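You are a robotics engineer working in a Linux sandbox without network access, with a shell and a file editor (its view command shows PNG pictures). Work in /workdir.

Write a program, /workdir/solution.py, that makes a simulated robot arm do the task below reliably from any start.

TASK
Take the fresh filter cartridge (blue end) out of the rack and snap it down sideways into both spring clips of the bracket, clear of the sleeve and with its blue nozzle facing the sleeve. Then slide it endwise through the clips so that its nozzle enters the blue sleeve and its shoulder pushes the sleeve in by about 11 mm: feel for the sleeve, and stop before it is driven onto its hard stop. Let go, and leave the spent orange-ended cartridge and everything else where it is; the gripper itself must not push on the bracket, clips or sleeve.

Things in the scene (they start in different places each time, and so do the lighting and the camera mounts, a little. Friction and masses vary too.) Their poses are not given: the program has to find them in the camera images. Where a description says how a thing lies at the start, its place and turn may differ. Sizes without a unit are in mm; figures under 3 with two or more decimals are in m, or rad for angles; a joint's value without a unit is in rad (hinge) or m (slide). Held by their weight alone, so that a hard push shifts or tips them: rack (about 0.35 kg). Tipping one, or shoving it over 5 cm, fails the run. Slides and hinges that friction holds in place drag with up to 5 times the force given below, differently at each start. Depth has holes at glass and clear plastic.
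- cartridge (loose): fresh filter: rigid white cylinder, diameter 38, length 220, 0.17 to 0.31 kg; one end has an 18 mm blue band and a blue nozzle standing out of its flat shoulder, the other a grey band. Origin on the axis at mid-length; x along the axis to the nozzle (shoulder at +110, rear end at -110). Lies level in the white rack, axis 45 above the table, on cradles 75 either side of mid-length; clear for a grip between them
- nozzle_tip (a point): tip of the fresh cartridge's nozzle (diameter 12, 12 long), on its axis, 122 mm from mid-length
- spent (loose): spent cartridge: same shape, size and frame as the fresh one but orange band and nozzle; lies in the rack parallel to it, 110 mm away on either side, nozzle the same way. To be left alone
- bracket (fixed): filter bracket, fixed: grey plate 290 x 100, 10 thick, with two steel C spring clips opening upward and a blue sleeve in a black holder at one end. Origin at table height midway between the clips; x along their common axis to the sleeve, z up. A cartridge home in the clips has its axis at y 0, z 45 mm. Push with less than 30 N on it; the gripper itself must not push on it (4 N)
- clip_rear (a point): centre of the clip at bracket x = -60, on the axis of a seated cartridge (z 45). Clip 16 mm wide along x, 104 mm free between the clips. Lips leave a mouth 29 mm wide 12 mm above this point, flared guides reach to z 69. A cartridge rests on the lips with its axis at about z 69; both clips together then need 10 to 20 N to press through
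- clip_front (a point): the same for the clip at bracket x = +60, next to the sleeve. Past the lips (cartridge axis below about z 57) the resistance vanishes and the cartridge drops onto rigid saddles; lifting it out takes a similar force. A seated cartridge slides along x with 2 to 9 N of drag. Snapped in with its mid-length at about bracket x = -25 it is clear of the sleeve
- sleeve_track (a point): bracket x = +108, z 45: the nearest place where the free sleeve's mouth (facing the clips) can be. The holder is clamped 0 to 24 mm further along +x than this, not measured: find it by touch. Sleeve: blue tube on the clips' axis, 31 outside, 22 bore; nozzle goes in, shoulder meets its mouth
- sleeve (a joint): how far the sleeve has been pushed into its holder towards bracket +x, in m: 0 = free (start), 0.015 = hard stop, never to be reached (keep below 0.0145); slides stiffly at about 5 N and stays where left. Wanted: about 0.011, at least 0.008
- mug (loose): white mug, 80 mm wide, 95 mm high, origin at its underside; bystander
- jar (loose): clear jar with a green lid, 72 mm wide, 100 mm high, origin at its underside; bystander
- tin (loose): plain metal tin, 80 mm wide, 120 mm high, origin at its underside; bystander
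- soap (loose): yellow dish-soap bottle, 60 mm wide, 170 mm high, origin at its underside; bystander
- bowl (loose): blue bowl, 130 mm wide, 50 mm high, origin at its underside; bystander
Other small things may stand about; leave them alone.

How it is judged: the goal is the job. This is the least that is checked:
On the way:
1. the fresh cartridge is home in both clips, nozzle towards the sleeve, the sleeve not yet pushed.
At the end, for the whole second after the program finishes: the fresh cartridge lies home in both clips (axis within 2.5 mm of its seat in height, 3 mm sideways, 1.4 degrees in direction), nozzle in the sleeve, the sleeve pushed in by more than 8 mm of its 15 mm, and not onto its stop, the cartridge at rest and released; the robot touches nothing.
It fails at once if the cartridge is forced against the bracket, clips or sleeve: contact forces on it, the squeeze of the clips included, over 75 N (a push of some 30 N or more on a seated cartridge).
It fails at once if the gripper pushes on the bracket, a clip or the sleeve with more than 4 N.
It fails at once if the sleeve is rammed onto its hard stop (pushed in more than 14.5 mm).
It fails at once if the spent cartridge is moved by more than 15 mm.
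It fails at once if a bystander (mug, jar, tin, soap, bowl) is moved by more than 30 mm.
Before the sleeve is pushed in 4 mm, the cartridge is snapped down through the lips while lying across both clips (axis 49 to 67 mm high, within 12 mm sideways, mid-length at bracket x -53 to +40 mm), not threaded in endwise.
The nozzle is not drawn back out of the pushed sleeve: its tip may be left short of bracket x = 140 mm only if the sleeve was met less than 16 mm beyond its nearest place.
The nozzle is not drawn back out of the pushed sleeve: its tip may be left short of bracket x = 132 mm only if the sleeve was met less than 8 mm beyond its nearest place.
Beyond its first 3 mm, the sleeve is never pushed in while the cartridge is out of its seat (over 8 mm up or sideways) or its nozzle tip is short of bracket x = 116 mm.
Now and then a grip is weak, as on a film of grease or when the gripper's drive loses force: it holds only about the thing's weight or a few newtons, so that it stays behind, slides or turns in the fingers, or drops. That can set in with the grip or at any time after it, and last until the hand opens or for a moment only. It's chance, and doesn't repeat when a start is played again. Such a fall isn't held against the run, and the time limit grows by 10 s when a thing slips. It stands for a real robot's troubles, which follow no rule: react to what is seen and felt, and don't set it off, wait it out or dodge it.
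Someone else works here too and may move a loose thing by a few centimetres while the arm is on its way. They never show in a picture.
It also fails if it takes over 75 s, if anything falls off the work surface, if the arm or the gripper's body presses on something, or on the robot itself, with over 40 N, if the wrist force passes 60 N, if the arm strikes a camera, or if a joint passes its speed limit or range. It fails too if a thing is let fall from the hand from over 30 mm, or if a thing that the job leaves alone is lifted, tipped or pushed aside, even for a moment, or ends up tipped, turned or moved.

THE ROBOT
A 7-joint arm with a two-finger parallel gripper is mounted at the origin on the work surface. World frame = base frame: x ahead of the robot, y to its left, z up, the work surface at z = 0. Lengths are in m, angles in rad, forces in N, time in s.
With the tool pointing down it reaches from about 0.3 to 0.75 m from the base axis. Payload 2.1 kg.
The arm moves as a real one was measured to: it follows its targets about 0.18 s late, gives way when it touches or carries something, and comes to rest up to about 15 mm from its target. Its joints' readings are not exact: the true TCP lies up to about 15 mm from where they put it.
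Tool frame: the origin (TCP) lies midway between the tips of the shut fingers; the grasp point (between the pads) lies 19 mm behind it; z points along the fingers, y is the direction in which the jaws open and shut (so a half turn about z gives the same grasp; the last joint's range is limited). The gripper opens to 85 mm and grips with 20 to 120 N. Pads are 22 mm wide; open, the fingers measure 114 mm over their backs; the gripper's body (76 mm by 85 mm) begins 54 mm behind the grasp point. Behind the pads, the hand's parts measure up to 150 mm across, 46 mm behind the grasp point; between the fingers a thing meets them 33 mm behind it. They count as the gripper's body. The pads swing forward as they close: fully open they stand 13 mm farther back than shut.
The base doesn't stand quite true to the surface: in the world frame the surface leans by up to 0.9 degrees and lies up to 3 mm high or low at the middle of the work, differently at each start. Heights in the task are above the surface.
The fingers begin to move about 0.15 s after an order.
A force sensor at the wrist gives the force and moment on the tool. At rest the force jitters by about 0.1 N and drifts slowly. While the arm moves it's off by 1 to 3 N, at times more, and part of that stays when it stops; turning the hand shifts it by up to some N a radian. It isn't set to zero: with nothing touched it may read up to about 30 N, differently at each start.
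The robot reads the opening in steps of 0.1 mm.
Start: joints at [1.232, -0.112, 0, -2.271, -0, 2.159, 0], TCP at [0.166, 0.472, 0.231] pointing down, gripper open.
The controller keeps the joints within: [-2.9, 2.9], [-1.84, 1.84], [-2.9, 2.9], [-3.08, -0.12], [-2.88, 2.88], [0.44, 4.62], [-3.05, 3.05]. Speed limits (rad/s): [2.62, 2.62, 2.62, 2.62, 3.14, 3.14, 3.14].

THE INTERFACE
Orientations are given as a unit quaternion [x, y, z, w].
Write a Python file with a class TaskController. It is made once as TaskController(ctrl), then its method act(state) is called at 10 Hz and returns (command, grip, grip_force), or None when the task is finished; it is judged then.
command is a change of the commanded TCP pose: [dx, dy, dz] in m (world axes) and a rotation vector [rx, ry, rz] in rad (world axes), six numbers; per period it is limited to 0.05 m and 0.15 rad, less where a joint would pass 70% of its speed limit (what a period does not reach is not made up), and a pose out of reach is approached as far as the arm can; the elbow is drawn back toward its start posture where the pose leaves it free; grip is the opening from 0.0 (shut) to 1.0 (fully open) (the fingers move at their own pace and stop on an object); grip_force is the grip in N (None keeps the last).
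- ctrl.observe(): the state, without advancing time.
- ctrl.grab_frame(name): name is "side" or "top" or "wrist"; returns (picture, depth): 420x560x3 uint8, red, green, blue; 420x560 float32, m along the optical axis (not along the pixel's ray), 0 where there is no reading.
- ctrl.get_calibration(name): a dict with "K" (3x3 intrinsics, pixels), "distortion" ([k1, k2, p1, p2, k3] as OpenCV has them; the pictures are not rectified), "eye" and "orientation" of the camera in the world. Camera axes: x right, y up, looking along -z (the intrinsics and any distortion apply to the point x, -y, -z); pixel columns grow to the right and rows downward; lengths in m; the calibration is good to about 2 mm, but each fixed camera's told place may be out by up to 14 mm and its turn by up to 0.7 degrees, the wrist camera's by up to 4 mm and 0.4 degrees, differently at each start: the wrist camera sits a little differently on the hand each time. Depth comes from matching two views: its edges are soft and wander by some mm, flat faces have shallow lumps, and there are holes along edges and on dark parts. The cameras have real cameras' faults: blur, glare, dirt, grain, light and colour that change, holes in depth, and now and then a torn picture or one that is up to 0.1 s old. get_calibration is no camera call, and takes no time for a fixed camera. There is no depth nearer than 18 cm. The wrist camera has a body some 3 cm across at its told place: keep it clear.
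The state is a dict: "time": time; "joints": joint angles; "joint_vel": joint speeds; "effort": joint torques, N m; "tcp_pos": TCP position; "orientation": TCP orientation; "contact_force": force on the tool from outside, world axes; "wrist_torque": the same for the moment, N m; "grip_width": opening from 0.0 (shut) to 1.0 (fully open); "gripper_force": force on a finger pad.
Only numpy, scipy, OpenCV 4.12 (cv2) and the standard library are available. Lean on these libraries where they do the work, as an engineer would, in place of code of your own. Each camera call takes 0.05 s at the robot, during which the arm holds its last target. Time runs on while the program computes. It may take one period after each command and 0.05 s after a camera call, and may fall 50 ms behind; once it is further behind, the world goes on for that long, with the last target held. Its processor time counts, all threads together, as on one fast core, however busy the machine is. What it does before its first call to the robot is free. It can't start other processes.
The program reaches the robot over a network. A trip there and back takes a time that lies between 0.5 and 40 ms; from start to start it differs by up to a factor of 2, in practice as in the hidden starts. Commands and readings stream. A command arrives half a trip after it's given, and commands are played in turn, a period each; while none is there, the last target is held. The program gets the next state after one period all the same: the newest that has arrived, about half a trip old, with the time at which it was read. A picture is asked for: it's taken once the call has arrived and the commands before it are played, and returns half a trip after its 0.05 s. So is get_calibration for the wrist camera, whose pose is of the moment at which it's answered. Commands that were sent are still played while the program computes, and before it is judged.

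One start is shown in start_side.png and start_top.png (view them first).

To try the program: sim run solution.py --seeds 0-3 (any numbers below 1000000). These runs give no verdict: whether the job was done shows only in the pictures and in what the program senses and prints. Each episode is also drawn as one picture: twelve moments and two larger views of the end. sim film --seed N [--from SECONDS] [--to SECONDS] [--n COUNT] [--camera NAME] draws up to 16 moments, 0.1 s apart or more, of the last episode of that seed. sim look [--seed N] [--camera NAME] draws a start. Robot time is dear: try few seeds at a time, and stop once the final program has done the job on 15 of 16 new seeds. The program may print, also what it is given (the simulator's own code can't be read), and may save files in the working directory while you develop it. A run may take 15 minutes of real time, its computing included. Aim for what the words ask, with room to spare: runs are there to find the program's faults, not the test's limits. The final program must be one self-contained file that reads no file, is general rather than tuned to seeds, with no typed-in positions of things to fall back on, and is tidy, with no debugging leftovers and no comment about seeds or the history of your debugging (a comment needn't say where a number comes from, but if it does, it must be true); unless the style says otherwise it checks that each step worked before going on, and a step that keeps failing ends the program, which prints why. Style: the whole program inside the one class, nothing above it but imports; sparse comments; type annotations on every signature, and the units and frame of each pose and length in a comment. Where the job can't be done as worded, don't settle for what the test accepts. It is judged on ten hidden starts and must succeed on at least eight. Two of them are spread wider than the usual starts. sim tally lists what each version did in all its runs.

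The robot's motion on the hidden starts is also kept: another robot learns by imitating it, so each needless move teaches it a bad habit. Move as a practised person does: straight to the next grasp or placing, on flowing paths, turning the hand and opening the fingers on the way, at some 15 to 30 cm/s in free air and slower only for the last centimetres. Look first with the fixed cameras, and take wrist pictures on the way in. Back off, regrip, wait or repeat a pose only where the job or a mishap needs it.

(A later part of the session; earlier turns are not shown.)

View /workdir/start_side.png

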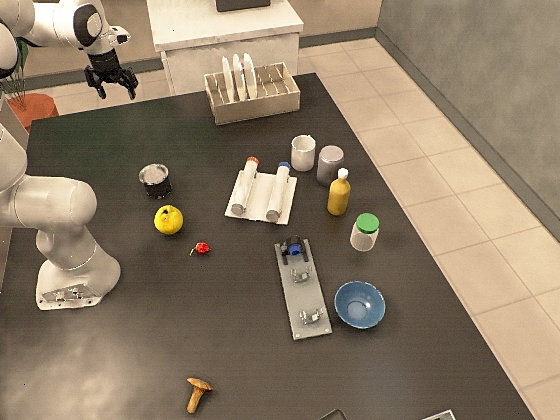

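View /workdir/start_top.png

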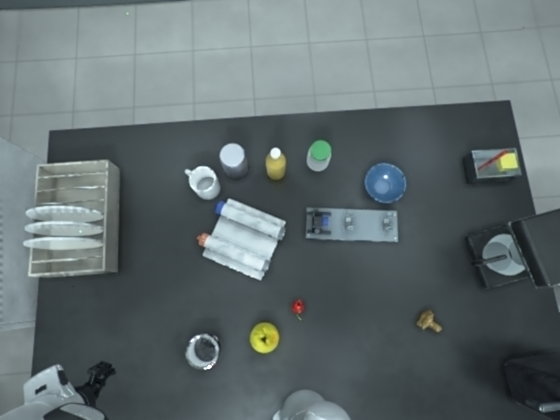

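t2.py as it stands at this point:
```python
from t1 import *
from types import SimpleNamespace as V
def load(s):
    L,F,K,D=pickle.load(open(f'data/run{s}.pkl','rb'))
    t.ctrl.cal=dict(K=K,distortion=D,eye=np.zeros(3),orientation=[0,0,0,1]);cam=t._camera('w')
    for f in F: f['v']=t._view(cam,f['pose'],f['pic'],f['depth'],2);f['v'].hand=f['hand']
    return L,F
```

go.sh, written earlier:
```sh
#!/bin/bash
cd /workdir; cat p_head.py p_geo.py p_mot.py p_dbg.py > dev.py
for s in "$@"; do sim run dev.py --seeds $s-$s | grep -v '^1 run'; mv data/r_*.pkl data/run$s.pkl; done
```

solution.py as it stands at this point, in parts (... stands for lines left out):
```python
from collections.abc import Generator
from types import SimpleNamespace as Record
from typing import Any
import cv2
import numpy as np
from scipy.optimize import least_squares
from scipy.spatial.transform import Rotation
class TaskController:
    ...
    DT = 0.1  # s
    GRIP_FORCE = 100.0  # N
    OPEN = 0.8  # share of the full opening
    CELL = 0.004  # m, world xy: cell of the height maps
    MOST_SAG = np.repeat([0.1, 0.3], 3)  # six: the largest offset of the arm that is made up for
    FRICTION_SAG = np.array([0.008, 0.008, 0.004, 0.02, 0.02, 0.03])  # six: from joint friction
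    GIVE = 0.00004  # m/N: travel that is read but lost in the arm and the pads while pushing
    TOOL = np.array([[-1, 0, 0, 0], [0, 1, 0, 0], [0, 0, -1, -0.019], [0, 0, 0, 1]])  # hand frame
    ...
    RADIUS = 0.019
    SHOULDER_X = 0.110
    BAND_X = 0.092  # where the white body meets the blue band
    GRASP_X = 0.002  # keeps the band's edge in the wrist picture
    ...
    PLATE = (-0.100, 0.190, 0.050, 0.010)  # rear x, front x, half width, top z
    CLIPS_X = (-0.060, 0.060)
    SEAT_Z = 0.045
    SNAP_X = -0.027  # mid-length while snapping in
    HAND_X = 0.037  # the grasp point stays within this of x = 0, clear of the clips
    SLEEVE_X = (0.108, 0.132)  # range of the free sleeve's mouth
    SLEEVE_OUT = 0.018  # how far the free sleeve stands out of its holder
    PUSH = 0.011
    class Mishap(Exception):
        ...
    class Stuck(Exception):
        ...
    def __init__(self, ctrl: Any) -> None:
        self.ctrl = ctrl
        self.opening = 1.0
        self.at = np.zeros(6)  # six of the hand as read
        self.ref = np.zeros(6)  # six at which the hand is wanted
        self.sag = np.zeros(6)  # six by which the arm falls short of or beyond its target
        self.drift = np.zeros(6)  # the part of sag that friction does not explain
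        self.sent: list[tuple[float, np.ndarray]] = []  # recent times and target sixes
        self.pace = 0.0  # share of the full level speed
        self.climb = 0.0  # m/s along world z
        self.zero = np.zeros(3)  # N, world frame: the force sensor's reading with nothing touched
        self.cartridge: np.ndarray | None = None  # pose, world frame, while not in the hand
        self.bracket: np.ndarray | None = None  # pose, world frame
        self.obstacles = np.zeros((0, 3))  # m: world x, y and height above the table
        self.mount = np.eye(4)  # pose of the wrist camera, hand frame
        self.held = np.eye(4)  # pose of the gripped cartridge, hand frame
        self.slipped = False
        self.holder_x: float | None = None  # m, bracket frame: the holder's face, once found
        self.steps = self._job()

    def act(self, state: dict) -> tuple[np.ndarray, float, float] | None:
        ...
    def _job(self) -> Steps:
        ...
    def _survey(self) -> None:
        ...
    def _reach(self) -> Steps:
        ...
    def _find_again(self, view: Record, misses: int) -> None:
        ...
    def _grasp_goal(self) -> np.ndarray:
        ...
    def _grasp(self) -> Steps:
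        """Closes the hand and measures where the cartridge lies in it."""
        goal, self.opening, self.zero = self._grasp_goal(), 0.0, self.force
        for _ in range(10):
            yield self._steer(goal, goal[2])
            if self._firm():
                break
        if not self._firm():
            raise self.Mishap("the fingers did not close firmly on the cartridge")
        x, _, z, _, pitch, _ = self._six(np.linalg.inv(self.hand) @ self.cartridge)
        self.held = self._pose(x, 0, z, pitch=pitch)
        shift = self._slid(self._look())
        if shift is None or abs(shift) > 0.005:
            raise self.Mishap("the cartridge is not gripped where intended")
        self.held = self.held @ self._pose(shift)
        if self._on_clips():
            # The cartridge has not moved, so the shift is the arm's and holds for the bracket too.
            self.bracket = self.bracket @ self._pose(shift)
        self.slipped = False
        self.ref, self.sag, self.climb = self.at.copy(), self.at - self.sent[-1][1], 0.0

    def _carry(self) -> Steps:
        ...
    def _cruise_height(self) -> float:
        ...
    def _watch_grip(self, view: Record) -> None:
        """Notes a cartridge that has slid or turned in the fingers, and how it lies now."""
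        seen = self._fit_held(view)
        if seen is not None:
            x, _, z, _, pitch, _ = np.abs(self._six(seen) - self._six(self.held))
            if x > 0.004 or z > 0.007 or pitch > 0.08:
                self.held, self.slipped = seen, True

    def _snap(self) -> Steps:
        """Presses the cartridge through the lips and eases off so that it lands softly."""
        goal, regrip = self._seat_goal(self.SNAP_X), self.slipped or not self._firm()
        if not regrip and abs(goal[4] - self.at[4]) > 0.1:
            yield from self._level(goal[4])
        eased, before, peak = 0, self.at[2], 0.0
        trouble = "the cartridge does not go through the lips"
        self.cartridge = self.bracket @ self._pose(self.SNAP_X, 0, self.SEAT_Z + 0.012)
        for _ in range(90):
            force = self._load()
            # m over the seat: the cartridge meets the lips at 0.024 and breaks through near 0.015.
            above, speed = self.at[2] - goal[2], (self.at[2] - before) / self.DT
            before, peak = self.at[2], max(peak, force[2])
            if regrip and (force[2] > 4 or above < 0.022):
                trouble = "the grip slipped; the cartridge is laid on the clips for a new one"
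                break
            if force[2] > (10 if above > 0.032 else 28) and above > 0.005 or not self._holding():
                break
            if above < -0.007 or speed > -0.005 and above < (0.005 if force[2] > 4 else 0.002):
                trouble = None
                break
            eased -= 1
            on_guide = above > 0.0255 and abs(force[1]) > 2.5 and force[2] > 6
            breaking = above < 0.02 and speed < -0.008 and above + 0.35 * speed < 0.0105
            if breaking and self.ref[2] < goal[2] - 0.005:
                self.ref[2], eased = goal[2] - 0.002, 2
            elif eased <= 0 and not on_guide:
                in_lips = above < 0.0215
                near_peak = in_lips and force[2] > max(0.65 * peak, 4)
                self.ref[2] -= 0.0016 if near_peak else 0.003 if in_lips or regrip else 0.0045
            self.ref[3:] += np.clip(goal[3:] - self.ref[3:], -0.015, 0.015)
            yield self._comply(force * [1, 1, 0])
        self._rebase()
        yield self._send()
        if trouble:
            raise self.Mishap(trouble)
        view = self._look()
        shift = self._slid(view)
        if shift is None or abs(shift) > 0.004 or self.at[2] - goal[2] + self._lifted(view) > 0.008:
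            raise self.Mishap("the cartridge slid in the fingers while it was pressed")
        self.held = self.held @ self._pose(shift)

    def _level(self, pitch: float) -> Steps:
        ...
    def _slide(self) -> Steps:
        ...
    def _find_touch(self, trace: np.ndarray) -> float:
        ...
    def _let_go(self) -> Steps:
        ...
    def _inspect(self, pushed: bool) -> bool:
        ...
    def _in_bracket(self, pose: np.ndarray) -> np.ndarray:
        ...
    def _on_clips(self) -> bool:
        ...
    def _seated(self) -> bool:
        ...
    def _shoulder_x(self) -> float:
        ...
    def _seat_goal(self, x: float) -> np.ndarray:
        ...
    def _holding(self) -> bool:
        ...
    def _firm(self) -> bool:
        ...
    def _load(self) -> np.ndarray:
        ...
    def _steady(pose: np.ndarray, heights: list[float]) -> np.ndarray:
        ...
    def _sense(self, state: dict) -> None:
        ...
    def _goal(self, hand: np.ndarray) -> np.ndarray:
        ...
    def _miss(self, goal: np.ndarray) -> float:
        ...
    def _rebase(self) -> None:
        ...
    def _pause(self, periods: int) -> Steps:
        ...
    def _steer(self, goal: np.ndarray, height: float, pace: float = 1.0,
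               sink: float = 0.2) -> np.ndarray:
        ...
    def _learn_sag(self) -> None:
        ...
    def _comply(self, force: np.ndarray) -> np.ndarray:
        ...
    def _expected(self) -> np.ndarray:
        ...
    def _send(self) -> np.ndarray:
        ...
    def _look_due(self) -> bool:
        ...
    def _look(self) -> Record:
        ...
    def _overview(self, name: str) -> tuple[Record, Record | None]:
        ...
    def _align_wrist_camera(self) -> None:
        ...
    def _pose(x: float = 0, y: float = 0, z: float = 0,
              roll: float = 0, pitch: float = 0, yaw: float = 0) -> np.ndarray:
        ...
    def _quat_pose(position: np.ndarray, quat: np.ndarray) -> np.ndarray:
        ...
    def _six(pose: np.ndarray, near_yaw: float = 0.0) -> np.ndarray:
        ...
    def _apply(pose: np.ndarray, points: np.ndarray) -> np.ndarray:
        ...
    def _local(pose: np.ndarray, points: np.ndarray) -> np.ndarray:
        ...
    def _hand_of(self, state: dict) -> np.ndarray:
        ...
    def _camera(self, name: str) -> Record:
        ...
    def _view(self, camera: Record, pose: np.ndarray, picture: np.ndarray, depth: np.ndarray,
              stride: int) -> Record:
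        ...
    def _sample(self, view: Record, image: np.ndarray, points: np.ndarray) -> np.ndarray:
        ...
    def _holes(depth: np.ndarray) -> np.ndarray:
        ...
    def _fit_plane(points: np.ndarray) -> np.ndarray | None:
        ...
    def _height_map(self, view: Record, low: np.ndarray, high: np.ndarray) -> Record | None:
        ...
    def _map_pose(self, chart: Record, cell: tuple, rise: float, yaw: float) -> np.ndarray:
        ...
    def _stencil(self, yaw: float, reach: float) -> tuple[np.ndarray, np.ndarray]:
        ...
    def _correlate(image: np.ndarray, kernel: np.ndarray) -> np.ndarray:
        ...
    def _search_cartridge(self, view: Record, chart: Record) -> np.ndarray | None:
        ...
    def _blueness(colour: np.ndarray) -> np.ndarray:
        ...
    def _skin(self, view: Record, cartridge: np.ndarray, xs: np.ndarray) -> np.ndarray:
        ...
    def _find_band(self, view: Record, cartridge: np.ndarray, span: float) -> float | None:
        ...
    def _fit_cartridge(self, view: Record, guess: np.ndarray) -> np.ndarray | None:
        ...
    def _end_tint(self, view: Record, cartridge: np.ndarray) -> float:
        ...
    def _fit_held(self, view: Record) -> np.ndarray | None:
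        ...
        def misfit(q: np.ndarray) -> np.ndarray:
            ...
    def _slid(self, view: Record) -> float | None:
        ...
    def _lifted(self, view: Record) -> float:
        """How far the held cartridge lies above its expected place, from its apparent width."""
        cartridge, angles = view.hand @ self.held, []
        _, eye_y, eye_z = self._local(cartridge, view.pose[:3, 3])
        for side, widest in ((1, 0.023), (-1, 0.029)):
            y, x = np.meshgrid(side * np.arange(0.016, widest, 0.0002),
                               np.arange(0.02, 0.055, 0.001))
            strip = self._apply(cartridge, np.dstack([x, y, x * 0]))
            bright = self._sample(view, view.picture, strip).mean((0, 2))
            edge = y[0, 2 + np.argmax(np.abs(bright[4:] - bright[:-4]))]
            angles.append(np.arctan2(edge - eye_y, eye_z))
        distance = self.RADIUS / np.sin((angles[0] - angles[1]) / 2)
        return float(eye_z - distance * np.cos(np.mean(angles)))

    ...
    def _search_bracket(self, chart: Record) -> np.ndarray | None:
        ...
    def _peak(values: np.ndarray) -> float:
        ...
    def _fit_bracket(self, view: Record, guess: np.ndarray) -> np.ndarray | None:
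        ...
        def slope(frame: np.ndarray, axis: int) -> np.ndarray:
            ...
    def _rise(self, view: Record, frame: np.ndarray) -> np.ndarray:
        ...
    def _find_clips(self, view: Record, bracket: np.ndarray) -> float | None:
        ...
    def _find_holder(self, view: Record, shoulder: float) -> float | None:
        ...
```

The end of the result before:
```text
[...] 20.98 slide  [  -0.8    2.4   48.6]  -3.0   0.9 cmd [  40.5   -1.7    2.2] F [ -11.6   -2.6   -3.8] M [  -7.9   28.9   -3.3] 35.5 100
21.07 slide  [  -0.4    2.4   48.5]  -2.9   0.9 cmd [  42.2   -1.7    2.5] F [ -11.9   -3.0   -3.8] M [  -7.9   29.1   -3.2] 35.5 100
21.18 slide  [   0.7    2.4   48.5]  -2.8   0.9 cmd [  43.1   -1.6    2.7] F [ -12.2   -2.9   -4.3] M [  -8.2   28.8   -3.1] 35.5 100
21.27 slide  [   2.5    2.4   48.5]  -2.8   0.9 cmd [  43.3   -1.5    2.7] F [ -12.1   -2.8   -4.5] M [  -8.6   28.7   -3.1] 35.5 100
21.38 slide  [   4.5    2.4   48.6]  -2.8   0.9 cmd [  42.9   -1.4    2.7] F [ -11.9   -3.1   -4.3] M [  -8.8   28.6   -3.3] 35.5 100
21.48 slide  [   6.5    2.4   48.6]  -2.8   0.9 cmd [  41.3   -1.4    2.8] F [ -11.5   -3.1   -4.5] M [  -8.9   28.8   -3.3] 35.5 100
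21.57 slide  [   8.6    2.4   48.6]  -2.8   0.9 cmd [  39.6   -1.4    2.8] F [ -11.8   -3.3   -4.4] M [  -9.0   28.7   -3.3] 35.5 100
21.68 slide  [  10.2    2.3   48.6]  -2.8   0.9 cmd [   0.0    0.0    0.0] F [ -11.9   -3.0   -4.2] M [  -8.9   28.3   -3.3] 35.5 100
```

```bash
cd /workdir && ./go.sh && md5sum solution.py && sim run solution.py --seeds 300-307 | tee final_a.txt
```

```text
d9ef38f9ddaa054f3d90123d4d928f5c  solution.py
seed 300: ran (19.23 s, 0.78 s of it while the program computed)
  peaks (forces smoothed over 0.04 s; joint_speed as a share of its limit): {'wrist_N': 17.39, 'joint_speed': 0.28}
  printed:
    Done: the sleeve is seen pushed in by 11.3 mm
seed 301: ran (18.67 s, 0.82 s of it while the program computed)
  peaks (forces smoothed over 0.04 s; joint_speed as a share of its limit): {'wrist_N': 17.62, 'joint_speed': 0.33}
  printed:
    Done: the sleeve is seen pushed in by 11.4 mm
seed 302: ran (29.19 s, 0.99 s of it while the program computed)
  peaks (forces smoothed over 0.04 s; joint_speed as a share of its limit): {'wrist_N': 15.49, 'joint_speed': 0.32}
  printed:
    9.3 s: the grip slipped; the cartridge is laid on the clips for a new one
    16.4 s: the cartridge slid in the fingers while it was pressed
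    Done: the sleeve is seen pushed in by 10.3 mm
seed 303: ran (19.43 s, 1.18 s of it while the program computed)
  peaks (forces smoothed over 0.04 s; joint_speed as a share of its limit): {'wrist_N': 14.87, 'joint_speed': 0.29}
  printed:
    Done: the sleeve is seen pushed in by 9.9 mm
seed 304: ran (18.85 s, 0.92 s of it while the program computed)
  peaks (forces smoothed over 0.04 s; joint_speed as a share of its limit): {'wrist_N': 18.21, 'joint_speed': 0.29}
  printed:
    Done: the sleeve is seen pushed in by 10.8 mm
seed 305: ran (24.49 s, 0.42 s of it while the program computed)
  peaks (forces smoothed over 0.04 s; joint_speed as a share of its limit): {'wrist_N': 15.92, 'joint_speed': 0.28}
  printed:
    9.5 s: the grip slipped; the cartridge is laid on the clips for a new one
    Done: the sleeve is seen pushed in by 10.4 mm
seed 306: ran (19.49 s, 0.94 s of it while the program computed)
  peaks (forces smoothed over 0.04 s; joint_speed as a share of its limit): {'wrist_N': 14.91, 'joint_speed': 0.34}
  printed:
    Done: the sleeve is seen pushed in by 10.6 mm
seed 307: ran (19.26 s, 0.4 s of it while the program computed)
  peaks (forces smoothed over 0.04 s; joint_speed as a share of its limit): {'wrist_N': 22.45, 'joint_speed': 0.22}
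  printed:
    Done: the sleeve is seen pushed in by 10.7 mm
seed 300 drawn, picture: /workdir/pics/film_71_300.png
seed 301 drawn, picture: /workdir/pics/film_71_301.png
seed 302 drawn, picture: /workdir/pics/film_71_302.png
seed 303 drawn, picture: /workdir/pics/film_71_303.png
seed 304 drawn, picture: /workdir/pics/film_71_304.png
seed 305 drawn, picture: /workdir/pics/film_71_305.png
seed 306 drawn, picture: /workdir/pics/film_71_306.png
seed 307 drawn, picture: /workdir/pics/film_71_307.png
8 run
```

```bash
cd /workdir && sim film --seed 302 --from 4.5 --to 19.5 --n 16 --camera wrist; sim film --seed 305 --from 4.5 --to 12 --n 16 --camera wrist; ls -t pics | head -3
```

```text
picture: /workdir/pics/part_1_302.png
picture: /workdir/pics/part_2_305.png
part_2_305.png
part_1_302.png
film_71_307.png
```

View /workdir/pics/part_1_302.png

View /workdir/pics/part_2_305.png

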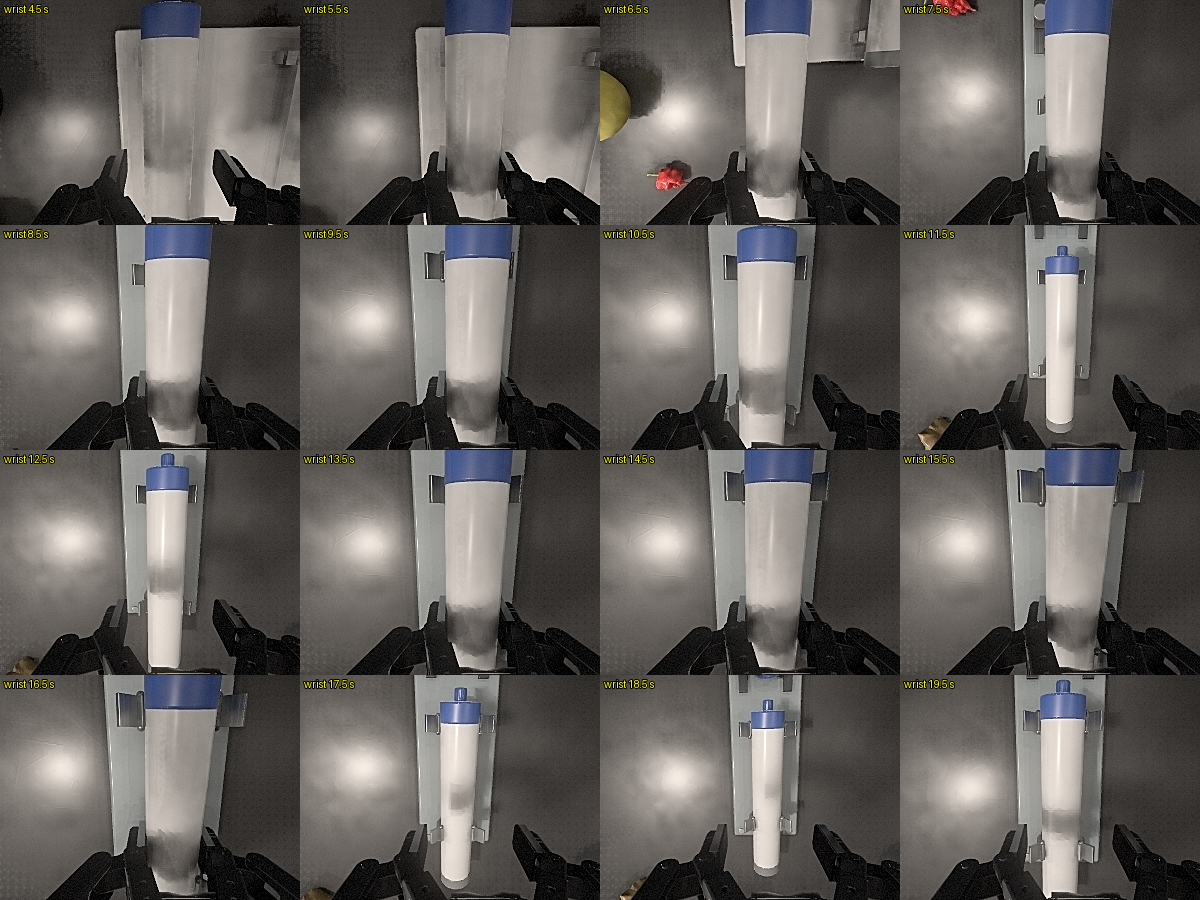

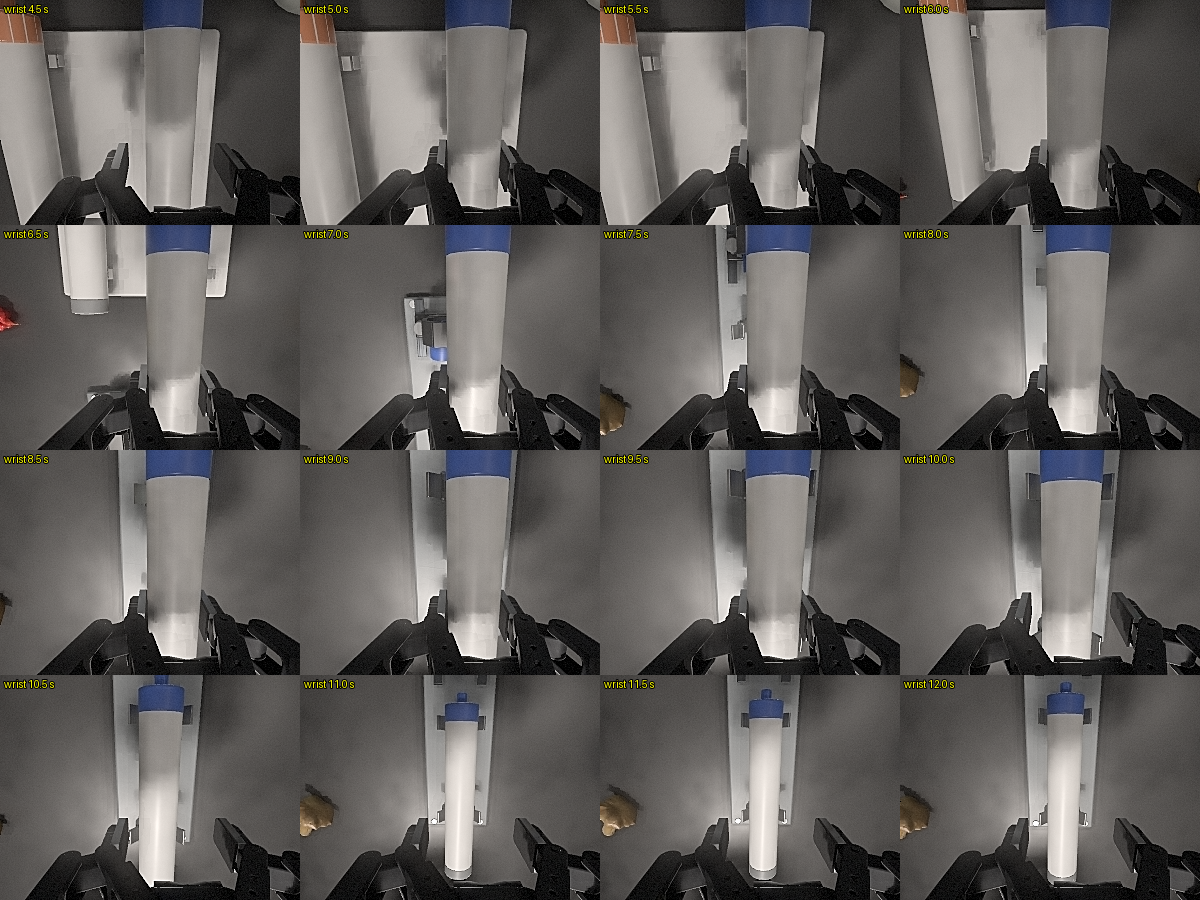

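```bash
cd /workdir && ./go.sh 302 305 && cat > t6.py <<'E'
from t2 import *
import sys
for s in sys.argv[1:]:
  L,F=load(s);t.wrist=F[0]['v'].camera;t.held=t._pose(-.002,0,-.002,pitch=.04)
  o=[]
  for f in F[1:]:
    v=f['v'];t.mount=np.linalg.inv(v.hand)@v.pose;t.bracket=f['br']
    if f['tag']=='carry':h=t._fit_held(v);o.append('h%s'%(None if h is None else f6(h)[[0,2,4]]))
    if f['tag'] in('close','press','slide'):sl=t._slid(v);o.append('%s L%.1f S%s'%(f['tag'],t._lifted(v)*1e3,sl and round(sl*1e3,1)))
  print(s,*o)
E
OMP_NUM_THREADS=1 python3 t6.py 302 305 210 203 6 7 8 9 10
```

```text
seed 302: ran (18.73 s, 0.38 s of it while the program computed)
  peaks (forces smoothed over 0.04 s; joint_speed as a share of its limit): {'wrist_N': 14.46, 'joint_speed': 0.32}
  printed:
    Done: the sleeve is seen pushed in by 10.6 mm
seed 302 drawn, picture: /workdir/pics/film_72_302.png
seed 305: ran (19.61 s, 0.37 s of it while the program computed)
  peaks (forces smoothed over 0.04 s; joint_speed as a share of its limit): {'wrist_N': 15.1, 'joint_speed': 0.28}
  printed:
    Done: the sleeve is seen pushed in by 10.1 mm
seed 305 drawn, picture: /workdir/pics/film_73_305.png
302 close L-1.2 S1.5 h[-0.6  0.2  1.8] h[-0.5 -1.   1.3] h[-0.6  0.   1.8] h[-0.8  1.4  2.6] press L2.7 S1.6 slide L-6.0 S1.5
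305 close L1.5 S0.0 h[-2.  -1.9  2.2] h[-2.  -1.6  2.4] h[-1.8 -2.7  1.4] h[-2.  -1.8  2.1] h[-1.9 -2.1  1.7] press L0.2 S0.1 slide L-9.9 S-0.1
210 close L1.9 S1.2 h[-0.5 -2.1 -0.2] h[-1.1  0.3  3.2] h[-0.8 -1.   1.5] h[-0.9 -0.3  1.9] h[-0.9 -0.9  1.9] h[-0.9 -0.1  1.7] close L0.6 S0.2 press L-1.4 S0.5 slide L5.1 S0.4
203 close L18.2 S-0.0 h[-2.5  0.3  3.5] h[-2.4 -0.8  2.8] h[-2.5 -0.1  3.2] h[-2.3 -1.2  2.2] h[-2.4 -0.7  2.1] close L-1.7 S0.4 press L-2.4 S0.5 slide L20.8 S0.4
6 close L2.6 S1.0 h[-1.3 -0.3  2.9] h[-1.5  0.9  3.7] h[-1.6  0.9  3.9] h[-1.4 -0.5  2.7] h[-1.1 -1.4  1.3] press L2.0 S1.0 slide L-4.0 S0.7
7 close L1.7 S1.6 h[-0.6 -1.7  2.7] h[-0.7 -0.5  3.4] h[-0.7 -0.5  3.5] h[-0.6 -1.6  2.6] h[-0.5 -1.5  1.8] press L0.4 S1.6 slide L-16.4 S1.6
8 close L-11.5 S1.7 h[-0.6 -1.3  3.3] h[-0.8  0.2  4.2] h[-0.6 -1.8  2.7] h[-0.4 -2.4  1.8] h[-0.3 -2.7  0.9] press L-1.5 S1.6 slide L-2.3 S1.5
9 close L-3.2 S-0.1 h[-2.2 -3.2  3.8] h[-2.1 -3.7  3.6] h[-2.1 -3.5  3.3] h[-2.1 -4.   3.2] h[-2.1 -3.3  3. ] press L-3.2 S-0.1 slide L-15.4 S-0.2
10 close L-1.4 S0.7 h[-1.3 -3.4  1.6] h[-0.9 -5.5  0.1] h[-1.1 -4.7  0.8] h[-1.1 -5.3  0.8] h[-1.1 -4.4  0.5] press L-2.1 S0.6 slide L7.2 S0.4
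```

```bash
cd /workdir && cat > t7.py <<'E'
from t2 import *
import sys
def lifted(self,view):
        cartridge, angles = view.hand @ self.held, []
        _, eye_y, eye_z = self._local(cartridge, view.pose[:3, 3])
        for side in (1, -1):
            y, x = np.meshgrid(side * np.arange(0.012, 0.034, 0.0002),
                               self.BAND_X + np.arange(0.006, 0.011, 0.001))
            strip = self._apply(cartridge, np.dstack([x, y, x * 0]))
            blue = self._blueness(self._sample(view, view.picture, strip).mean(0))
            edge = y[0, 4 + np.argmax(np.nan_to_num(blue[:-8] - blue[8:]))]
            angles.append(np.arctan2(edge - eye_y, eye_z))
        distance = self.RADIUS / np.sin((angles[0] - angles[1]) / 2)
        return float(eye_z - distance * np.cos(np.mean(angles)))
ims=[]
for s in sys.argv[1:]:
  L,F=load(s);t.wrist=F[0]['v'].camera
  o=[]
  for f in F[1:]:
    v=f['v'];t.mount=np.linalg.inv(v.hand)@v.pose;t.bracket=f['br']
    if f['tag'] in('close','press','ease','slide'):
      t.held=t._pose(-.002,0,-.002,pitch=.04);sl=t._slid(v);old=t._lifted(v);t.held=t.held@t._pose(sl or 0)
      o.append('| %s old %.1f new %.1f S%s'%(f['tag'],old*1e3,lifted(t,v)*1e3,sl and round(sl*1e3,1)))
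      if f['tag'] in('press','ease'): ims.append(cv2.putText(f['pic'][:200,200:440,::-1].copy(),s,(5,190),0,.7,(0,255,255),2))
  print(s,*o)
ims+=[ims[0]*0]*(-len(ims)%6)
cv2.imwrite('m.png',np.vstack([np.hstack(ims[i:i+6]) for i in range(0,len(ims),6)]))
E
OMP_NUM_THREADS=1 python3 t7.py 302 305 210 203 1 2 3 4 5 6 7 8 9 10 11 12 13 14 15 101
```

View /workdir/m.png

```text
302 | close old -1.2 new 3.4 S1.5 | press old 2.7 new -34.4 S1.6 | slide old -6.0 new 3.4 S1.5
305 | close old 1.5 new 1.5 S0.0 | press old 0.2 new -14.6 S0.1 | slide old -9.9 new 1.5 S-0.1
210 | close old 1.9 new 3.1 S1.2 | close old 0.6 new -0.1 S0.2 | press old -1.4 new -10.0 S0.5 | slide old 5.1 new -4.1 S0.4
203 | close old 18.2 new 2.8 S-0.0 | close old -1.7 new -2.5 S0.4 | press old -2.4 new -5.3 S0.5 | slide old 20.8 new -2.5 S0.4
1 | close old 6.6 new 7.8 S2.8 | press old 5.5 new 4.3 S3.0 | close old 2.4 new 2.5 S5.5 | slide old -7.1 new 4.9 S5.4
2 | close old 3.3 new 3.3 S1.8 | press old 2.7 new 2.0 S1.7 | slide old 2.1 new 6.2 S1.3
3 | close old 1.0 new 4.6 S-0.1 | close old 2.8 new 2.1 S1.9 | press old 3.4 new -16.2 S2.0 | slide old -3.6 new 2.7 S1.7
4 | close old 1.6 new 1.6 S1.9 | press old 1.6 new -3.1 S1.9 | close old 0.3 new -3.8 S1.7 | slide old -5.3 new 0.2 S1.5
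5 | close old -5.4 new 3.4 S-0.6 | close old 2.1 new -65.4 S2.8 | press old 3.4 new -65.4 S2.8 | close old 2.1 new -8.3 S1.4 | slide old -6.9 new 5.8 S1.3
6 | close old 2.6 new 1.4 S1.0 | press old 2.0 new 0.8 S1.0 | slide old -4.0 new 3.3 S0.7
7 | close old 1.7 new 1.1 S1.6 | press old 0.4 new -16.7 S1.6 | slide old -16.4 new -1.5 S1.6
8 | close old -11.5 new 0.5 S1.7 | press old -1.5 new -13.3 S1.6 | slide old -2.3 new 0.5 S1.5
9 | close old -3.2 new -1.8 S-0.1 | press old -3.2 new -19.6 S-0.1 | slide old -15.4 new -1.1 S-0.2
10 | close old -1.4 new 0.6 S0.7 | press old -2.1 new -1.4 S0.6 | slide old 7.2 new 1.8 S0.4
11 | close old -0.6 new 3.9 S0.5 | close old -0.6 new 3.9 S2.5 | close old 5.1 new 4.0 S0.7 | press old 7.9 new 6.1 S-0.2 | slide old 7.6 new 10.6 S-0.5
12 | close old -0.9 new -0.2 S-0.4 | press old 3.7 new 30.3 SNone | close old 2.2 new 4.6 S2.4 | press old 1.6 new -14.5 S2.5 | slide old 7.0 new 2.8 S2.3
13 | close old -1.3 new -0.6 S0.0 | press old 15.9 new 16.9 S0.5 | close old 17.7 new -1.9 S1.6 | press old -2.6 new -4.0 S1.7 | slide old -13.0 new -1.9 S1.5
14 | close old 0.2 new 1.0 S-0.8 | press old -1.1 new -17.7 S-0.6 | slide old 23.4 new -24.2 S-34.8 | close old -1.1 new 2.0 S4.9 | slide old 10.1 new 4.9 S4.7
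15 | close old 1.9 new 4.4 S0.3 | close old 3.2 new 5.6 S1.2 | press old 1.3 new -9.3 S1.1 | slide old 4.2 new 8.5 S0.7
101 | close old -3.0 new 0.3 S0.2 | close old -0.4 new 2.8 S0.0 | close old -7.4 new -0.4 S0.9 | press old -6.7 new -0.4 S0.9 | slide old -1.3 new 4.5 S0.6
```

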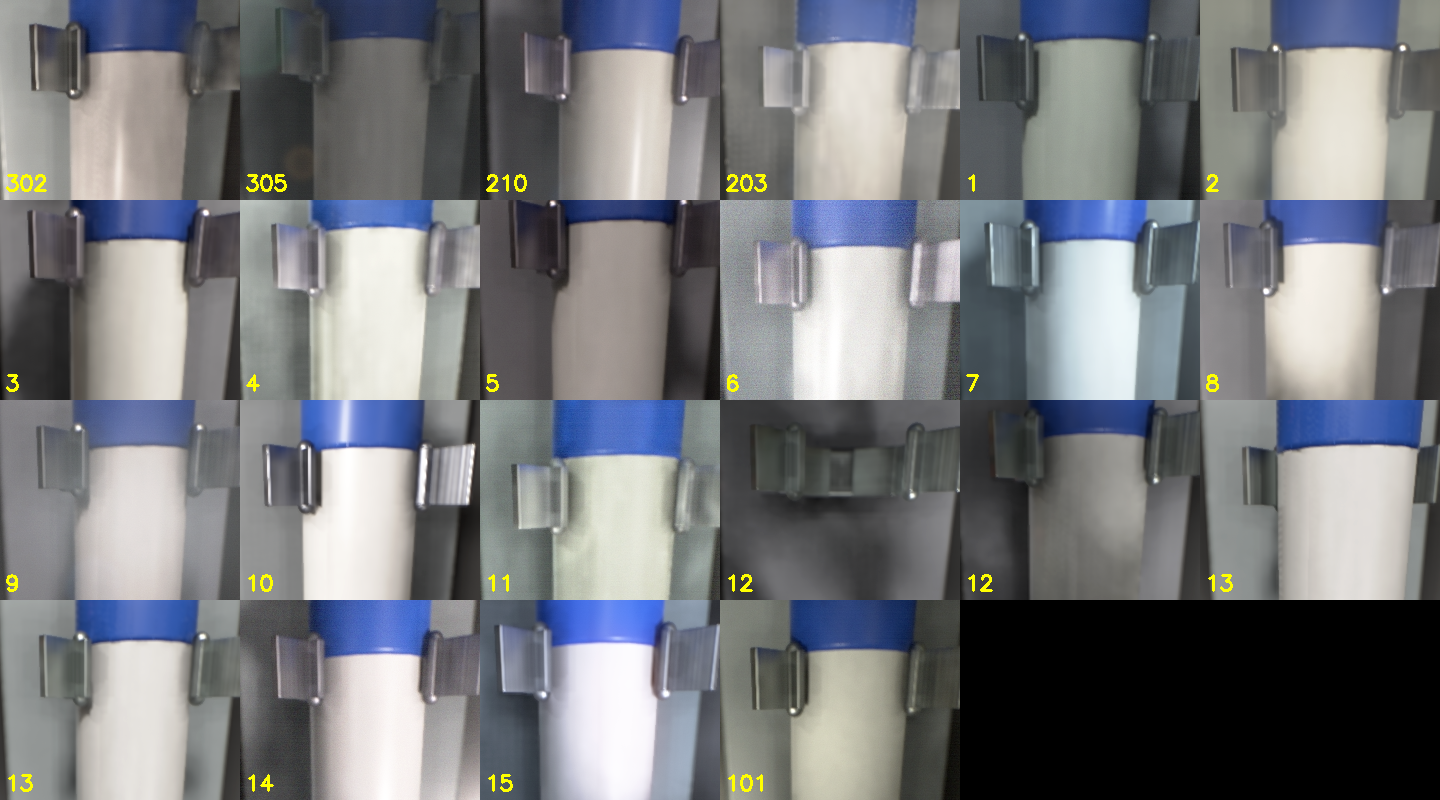

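```bash
cd /workdir && cp solution.py v21.py && cat > ed.py <<'E'
files={f:open(f).read() for f in('p_head.py','p_mot.py','p_geo.py')}
def rep(a,b,n=1):
    hit=[f for f in files if a in files[f]]
    assert len(hit)==1 and files[hit[0]].count(a)==n,(a,hit)
    files[hit[0]]=files[hit[0]].replace(a,b)
rep('from its apparent width."""',"from its band's width.\"\"\"")
rep('''        for side, widest in ((1, 0.023), (-1, 0.029)):
            y, x = np.meshgrid(side * np.arange(0.016, widest, 0.0002),
                               np.arange(0.02, 0.055, 0.001))
''','''        for side in (1, -1):
            y, x = np.meshgrid(side * np.arange(0.012, 0.034, 0.0002),
                               self.BAND_X + np.arange(0.002, 0.006, 0.0005))
''')
rep('''            bright = self._sample(view, view.picture, strip).mean((0, 2))
            edge = y[0, 2 + np.argmax(np.abs(bright[4:] - bright[:-4]))]
''','''            blue = self._blueness(self._sample(view, view.picture, strip).mean(0))
            edge = y[0, 4 + np.argmax(np.nan_to_num(blue[:-8] - blue[8:]))]
''')
rep('''        if shift is None or abs(shift) > 0.004 or self.at[2] - goal[2] + self._lifted(view) > 0.008:
            raise self.Mishap("the cartridge slid in the fingers while it was pressed")
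        self.held = self.held @ self._pose(shift)
''','''        if shift is None or abs(shift) > 0.004:
            raise self.Mishap("the cartridge slid in the fingers while it was pressed")
        self.held = self.held @ self._pose(shift)
        if self.at[2] - goal[2] + self._lifted(view) > 0.013:
            raise self.Mishap("the cartridge did not follow the hand into the front clip")
''')
rep('''            if x > 0.004 or z > 0.007 or pitch > 0.08:
                self.held, self.slipped = seen, True
''','''            moved = x > 0.004 or z > 0.007 or pitch > 0.08
            if moved and self.seemed_moved:  # one picture alone may be a faulty one
                self.held, self.slipped = seen, True
            self.seemed_moved = moved
''')
rep('''        self.slipped = False
        self.holder_x''','''        self.slipped = self.seemed_moved = False
        self.holder_x''')
rep('''        self.slipped = False
        self.ref,''','''        self.slipped = self.seemed_moved = False
        self.ref,''')
rep('''                trouble = "the grip slipped; the cartridge is laid on the clips for a new one"
''','''                fault = "slipped" if self._firm() else "is weak"
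                trouble = f"the grip {fault}; the cartridge is laid on the clips for a new one"
''')
for f in files: open(f,'w').write(files[f])
E
python3 ed.py; ./go.sh; awk 'length>100' solution.py; cat t1.py | head -12; OMP_NUM_THREADS=1 python3 t7.py 302 305 210 203 1 2 3 4 5 6 7 8 9 10 11 12 13 14 15 101 | grep -o 'press old [-0-9.]*' | tr '\n' ' '
```

```text
from util import *
import time
ns={};exec(open('p_head.py').read()+open('p_geo.py').read(),ns);T=ns['TaskController'];t=T()
np.set_printoptions(precision=1,suppress=True,linewidth=200)
class C:
    def get_calibration(s,n):return s.cal
t.ctrl=C()
def view(f,stride):
    t.ctrl.cal=f[2];c=t._camera('x');return t._view(c,c.pose,f[0],f[1],stride)
def f6(p): return None if p is None else t._six(p)*np.r_[[1e3]*3,[57.3]*3]
if __name__=='__main__':
  for s in range(16):
press old -21.9 press old -21.7 press old -17.4 press old -3.9 press old 32.5 press old -7.6 press old -13.8 press old 27.8 press old 34.8 press old 26.3 press old -28.4 press old 24.4 press old -27.9 press old -13.2 press old 6.7 press old 9.0 press old 29.2 press old 17.4 press old -18.9 press old -24.8 press old -18.1 press old -11.3
```

```bash
cd /workdir && cat > t8.py <<'E'
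from t2 import *
import sys
def lifted(self,view,a,b):
        cartridge, angles = view.hand @ self.held, []
        _, eye_y, eye_z = self._local(cartridge, view.pose[:3, 3])
        for side in (1, -1):
            y, x = np.meshgrid(side * np.arange(0.012, 0.034, 0.0002),
                               self.BAND_X + np.arange(a,b, 0.0005))
            strip = self._apply(cartridge, np.dstack([x, y, x * 0]))
            blue = self._blueness(self._sample(view, view.picture, strip).mean(0))
            if np.isnan(blue).all(): return np.nan
            edge = y[0, 4 + np.argmax(np.nan_to_num(blue[:-8] - blue[8:]))]
            angles.append(np.arctan2(edge - eye_y, eye_z))
        distance = self.RADIUS / np.sin((angles[0] - angles[1]) / 2)
        return float(eye_z - distance * np.cos(np.mean(angles)))
for s in sys.argv[1:]:
  L,F=load(s);t.wrist=F[0]['v'].camera
  for f in F[1:]:
    v=f['v'];t.mount=np.linalg.inv(v.hand)@v.pose;t.bracket=f['br']
    if f['tag'] in('press','ease'):
      t.held=t._pose(-.002,0,-.002,pitch=.04);sl=t._slid(v);t.held=t.held@t._pose(sl or 0)
      z=t._in_bracket(v.hand@t.held)[2]-.045
      print(s,'above %.1f'%(z*1e3),np.array([lifted(t,v,a*1e-3,b*1e-3) for a,b in((2,6),(4,8),(6,10),(8,12),(10,14),(12,16))])*1e3)
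E
OMP_NUM_THREADS=1 python3 t8.py 302 305 210 203 1 2 3 4 5 6 7 8 9 10 11 12 13 14 15 101
```

```text
Traceback (most recent call last):
  File "/workdir/t8.py", line 22, in <module>
    z=t._in_bracket(v.hand@t.held)[2]-.045
      ^^^^^^^^^^^^^
AttributeError: 'TaskController' object has no attribute '_in_bracket'. Did you mean: '_fit_bracket'?
```

```bash
cd /workdir && sed -i 's/t._in_bracket(v.hand@t.held)\[2\]/t._local(t.bracket,(v.hand@t.held)[:3,3])[2]/' t8.py; OMP_NUM_THREADS=1 python3 t8.py 302 305 210 203 1 2 3 4 5 6 7 8 9 10 11 12 13 14 15 101
```

```text
302 above -1.8 [-28.5 -38.8 -37.6  -9.    1.5   1.5]
305 above -1.0 [-21.7 -21.7 -22.4 -15.4   nan   nan]
210 above -0.9 [-20.7 -17.3  -9.2  -6.2  -6.2  -7. ]
203 above 0.7 [-3.9 -4.6 -5.3 -5.3 -5.3  nan]
1 above -6.7 [-5.7  3.6  4.3  4.3  4.9  nan]
2 above -2.6 [-6.1  2.   2.   2.   2.   2. ]
3 above -3.1 [-15.4 -16.2 -16.2 -13.8  -7.6   nan]
4 above -2.8 [-12.1  -1.7  -3.1   nan   nan   nan]
5 above -2.4 [-13.1 -13.9   nan   nan   nan   nan]
6 above -0.8 [-14.5   0.8   0.2   0.2   0.2   nan]
7 above -0.7 [-23.7 -20.1 -15.8  -2.2  -2.2   nan]
8 above -0.6 [-26.4 -23.7 -13.3   0.5  -0.2   nan]
9 above -0.6 [-27.9 -25.9 -20.5 -13.7  -3.8   nan]
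10 above 1.2 [-13.2  -1.4  -1.4  -1.4  -1.4  -1.4]
11 above -7.4 [6.7 6.7 6.1 5.6 6.1 5.5]
12 above -4.7 [  9.  -14.6  31.   33.2  34.4   nan]
12 above -1.8 [-17.8 -17.8 -15.3  -8.2   nan   nan]
13 above 2.9 [16.9 16.9 16.4 16.4 16.4  nan]
13 above -1.6 [-17.2 -13.   -4.   -4.   -4.    nan]
14 above 0.1 [-24.8 -20.3 -15.1  -1.6  -3.7  -3.7]
15 above -2.0 [-17.3 -12.4  -7.8   3.2   3.2   nan]
101 above -1.2 [-6.8 -1.1 -0.4 -0.4 -0.4 -0.4]
```

```bash
cd /workdir && sed -i 's/self.BAND_X + np.arange(0.002, 0.006, 0.0005)/self.BAND_X + np.arange(0.004, 0.008, 0.0005)/; s/self._lifted(view) > 0.013/self._lifted(view) > 0.01/' p_head.py p_mot.py p_geo.py && ./go.sh && grep -n "_lifted(view)\|0.008, 0.0005" solution.py; md5sum solution.py && sim run solution.py --seeds 400-407 | tee final_b.txt
```

```text
303:        if self.at[2] - goal[2] + self._lifted(view) > 0.01:
806:                               self.BAND_X + np.arange(0.004, 0.008, 0.0005))
13cb3e04a28710f278e06996788b64b6  solution.py
seed 400: ran (20.39 s, 0.58 s of it while the program computed)
  peaks (forces smoothed over 0.04 s; joint_speed as a share of its limit): {'wrist_N': 18.32, 'joint_speed': 0.36}
  printed:
    Done: the sleeve is seen pushed in by 10.8 mm
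seed 401: ran (19.64 s, 0.83 s of it while the program computed)
  peaks (forces smoothed over 0.04 s; joint_speed as a share of its limit): {'wrist_N': 16.18, 'joint_speed': 0.27}
  printed:
    Done: the sleeve is seen pushed in by 11.1 mm
seed 402: ran (20.09 s, 1.04 s of it while the program computed)
  peaks (forces smoothed over 0.04 s; joint_speed as a share of its limit): {'wrist_N': 15.44, 'joint_speed': 0.3}
  printed:
    Done: the sleeve is seen pushed in by 10.7 mm
seed 403: ran (19.28 s, 0.62 s of it while the program computed)
  peaks (forces smoothed over 0.04 s; joint_speed as a share of its limit): {'wrist_N': 18.32, 'joint_speed': 0.29}
  printed:
    Done: the sleeve is seen pushed in by 10.4 mm
seed 404: ran (20.47 s, 0.62 s of it while the program computed)
  peaks (forces smoothed over 0.04 s; joint_speed as a share of its limit): {'wrist_N': 15.37, 'joint_speed': 0.26}
  printed:
    Done: the sleeve is seen pushed in by 11.1 mm
seed 405: ran (17.47 s, 0.33 s of it while the program computed)
  peaks (forces smoothed over 0.04 s; joint_speed as a share of its limit): {'wrist_N': 18.17, 'joint_speed': 0.3}
  printed:
    Done: the sleeve is seen pushed in by 11.0 mm
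seed 406: ran (18.73 s, 0.82 s of it while the program computed)
  peaks (forces smoothed over 0.04 s; joint_speed as a share of its limit): {'wrist_N': 15.36, 'joint_speed': 0.25}
  printed:
    Done: the sleeve is seen pushed in by 10.7 mm
seed 407: ran (18.96 s, 0.98 s of it while the program computed)
  peaks (forces smoothed over 0.04 s; joint_speed as a share of its limit): {'wrist_N': 14.72, 'joint_speed': 0.25}
  printed:
    Done: the sleeve is seen pushed in by 10.7 mm
seed 400 drawn, picture: /workdir/pics/film_81_400.png
seed 401 drawn, picture: /workdir/pics/film_81_401.png
seed 402 drawn, picture: /workdir/pics/film_81_402.png
seed 403 drawn, picture: /workdir/pics/film_81_403.png
seed 404 drawn, picture: /workdir/pics/film_81_404.png
seed 405 drawn, picture: /workdir/pics/film_81_405.png
seed 406 drawn, picture: /workdir/pics/film_81_406.png
seed 407 drawn, picture: /workdir/pics/film_81_407.png
8 run
```

```bash
cd /workdir && sim run solution.py --seeds 408-415 | tee final_c.txt; sim tally | tail -4; python3 -c "
import cv2,glob,numpy as np
ims=[cv2.putText(cv2.imread(sorted(glob.glob(f'pics/film_*_{s}.png'))[-1])[675:,230:430].copy(),str(s),(5,440),0,.8,(0,255,255),2) for s in range(400,416)]
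cv2.imwrite('m.png',np.vstack([np.hstack(ims[:8]),np.hstack(ims[8:])]))"
```

View /workdir/m.png

```text
seed 408: ran (20.92 s, 1.19 s of it while the program computed)
  peaks (forces smoothed over 0.04 s; joint_speed as a share of its limit): {'wrist_N': 15.99, 'joint_speed': 0.29}
  printed:
    Done: the sleeve is seen pushed in by 10.4 mm
seed 409: ran (20.42 s, 0.44 s of it while the program computed)
  peaks (forces smoothed over 0.04 s; joint_speed as a share of its limit): {'wrist_N': 16.46, 'joint_speed': 0.23}
  printed:
    Done: the sleeve is seen pushed in by 10.9 mm
seed 410: ran (19.65 s, 1.01 s of it while the program computed)
  peaks (forces smoothed over 0.04 s; joint_speed as a share of its limit): {'wrist_N': 15.6, 'joint_speed': 0.2}
  printed:
    Done: the sleeve is seen pushed in by 10.7 mm
seed 411: ran (19.28 s, 0.92 s of it while the program computed)
  peaks (forces smoothed over 0.04 s; joint_speed as a share of its limit): {'wrist_N': 19.38, 'joint_speed': 0.32}
  printed:
    Done: the sleeve is seen pushed in by 10.7 mm
seed 412: ran (20.76 s, 1.11 s of it while the program computed)
  peaks (forces smoothed over 0.04 s; joint_speed as a share of its limit): {'wrist_N': 15.06, 'joint_speed': 0.24}
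  printed:
    Done: the sleeve is seen pushed in by 11.4 mm
seed 413: ran (19.41 s, 0.83 s of it while the program computed)
  peaks (forces smoothed over 0.04 s; joint_speed as a share of its limit): {'wrist_N': 14.54, 'joint_speed': 0.27}
  printed:
    Done: the sleeve is seen pushed in by 11.2 mm
seed 414: ran (18.93 s, 0.38 s of it while the program computed)
  peaks (forces smoothed over 0.04 s; joint_speed as a share of its limit): {'wrist_N': 15.18, 'joint_speed': 0.29}
  printed:
    Done: the sleeve is seen pushed in by 10.4 mm
seed 415: ran (17.45 s, 0.32 s of it while the program computed)
  peaks (forces smoothed over 0.04 s; joint_speed as a share of its limit): {'wrist_N': 12.4, 'joint_speed': 0.32}
  printed:
    Done: the sleeve is seen pushed in by 10.0 mm
seed 408 drawn, picture: /workdir/pics/film_89_408.png
seed 409 drawn, picture: /workdir/pics/film_89_409.png
seed 410 drawn, picture: /workdir/pics/film_89_410.png
seed 411 drawn, picture: /workdir/pics/film_89_411.png
seed 412 drawn, picture: /workdir/pics/film_89_412.png
seed 413 drawn, picture: /workdir/pics/film_89_413.png
seed 414 drawn, picture: /workdir/pics/film_89_414.png
seed 415 drawn, picture: /workdir/pics/film_89_415.png
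8 run
version 23, fault.py: 1 runs, on seeds 203; peak wrist force 16 N, highest fall 0 mm, largest shift of a thing to be left alone 1 mm
version 24, solution.py: 8 runs, on seeds 300-307; peak wrist force 22 N, highest fall 0 mm, largest shift of a thing to be left alone 3 mm
version 25, dev.py: 2 runs, on seeds 302,305; peak wrist force 15 N, highest fall 0 mm, largest shift of a thing to be left alone 2 mm
version 26, solution.py as it stands: 16 runs, on seeds 400-415; peak wrist force 19 N, highest fall 0 mm, largest shift of a thing to be left alone 3 mm
```

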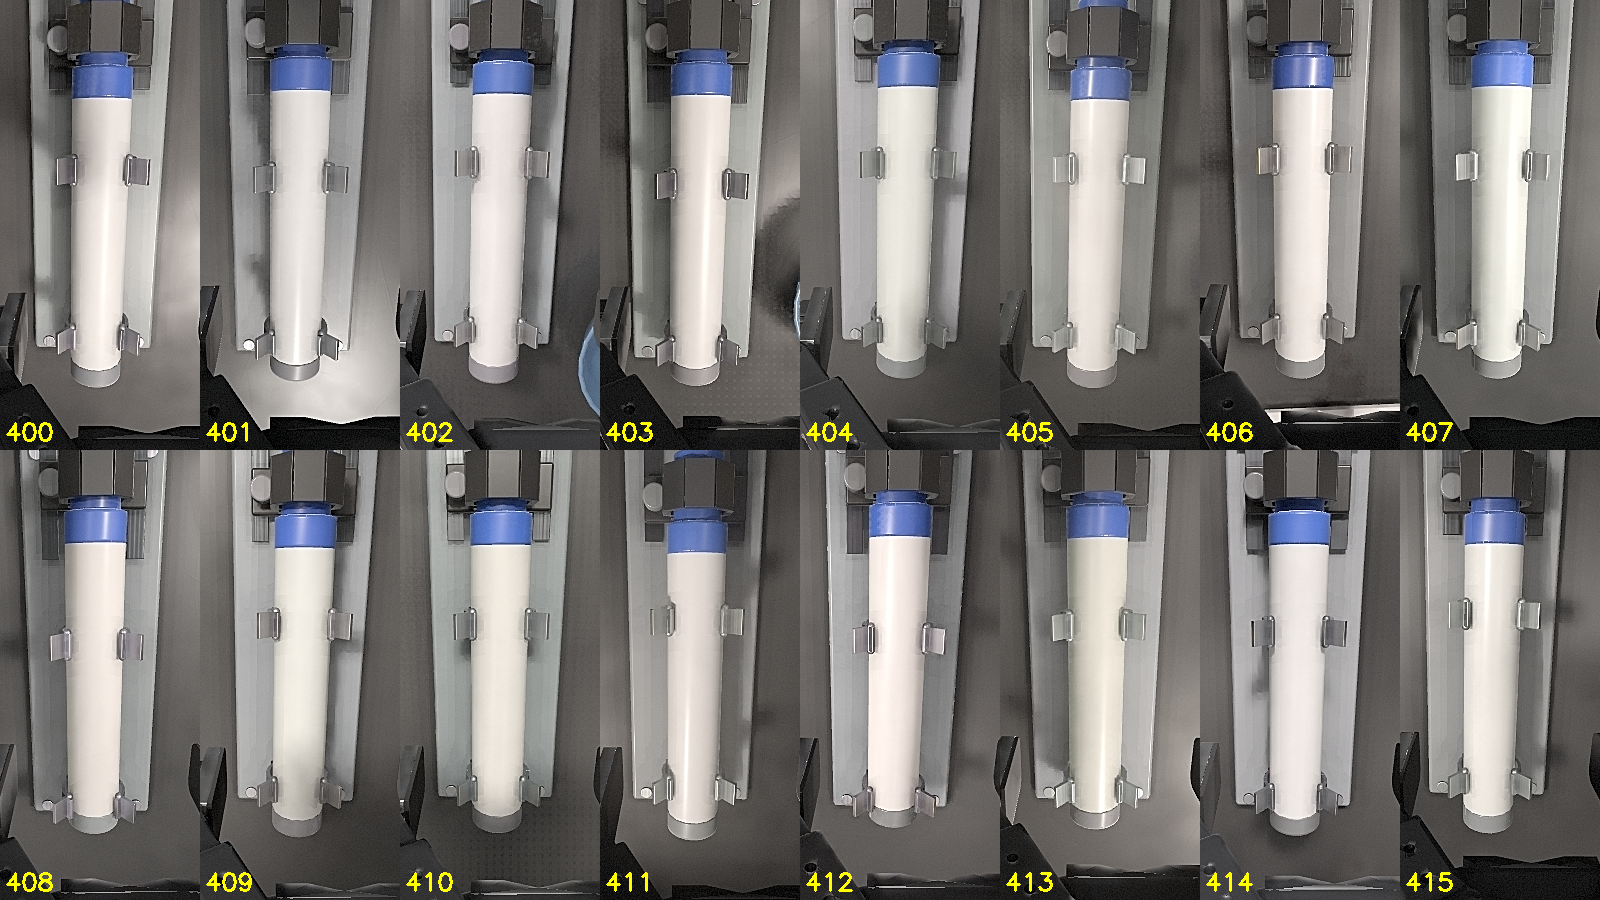

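```bash
cd /workdir && md5sum solution.py; wc -l solution.py; grep -nE "seed|open\(|pickle|TODO" solution.py; python3 - <<'E'
import ast
t=ast.parse(open('solution.py').read())
print([type(n).__name__ for n in t.body])
print('unannotated',[f.name for f in ast.walk(t) if isinstance(f,ast.FunctionDef) and (f.returns is None or any(a.annotation is None and a.arg!='self' for a in f.args.args))])
E
```

```text
13cb3e04a28710f278e06996788b64b6  solution.py
922 solution.py
['ImportFrom', 'ImportFrom', 'ImportFrom', 'Import', 'Import', 'ImportFrom', 'ImportFrom', 'ClassDef']
unannotated []
```

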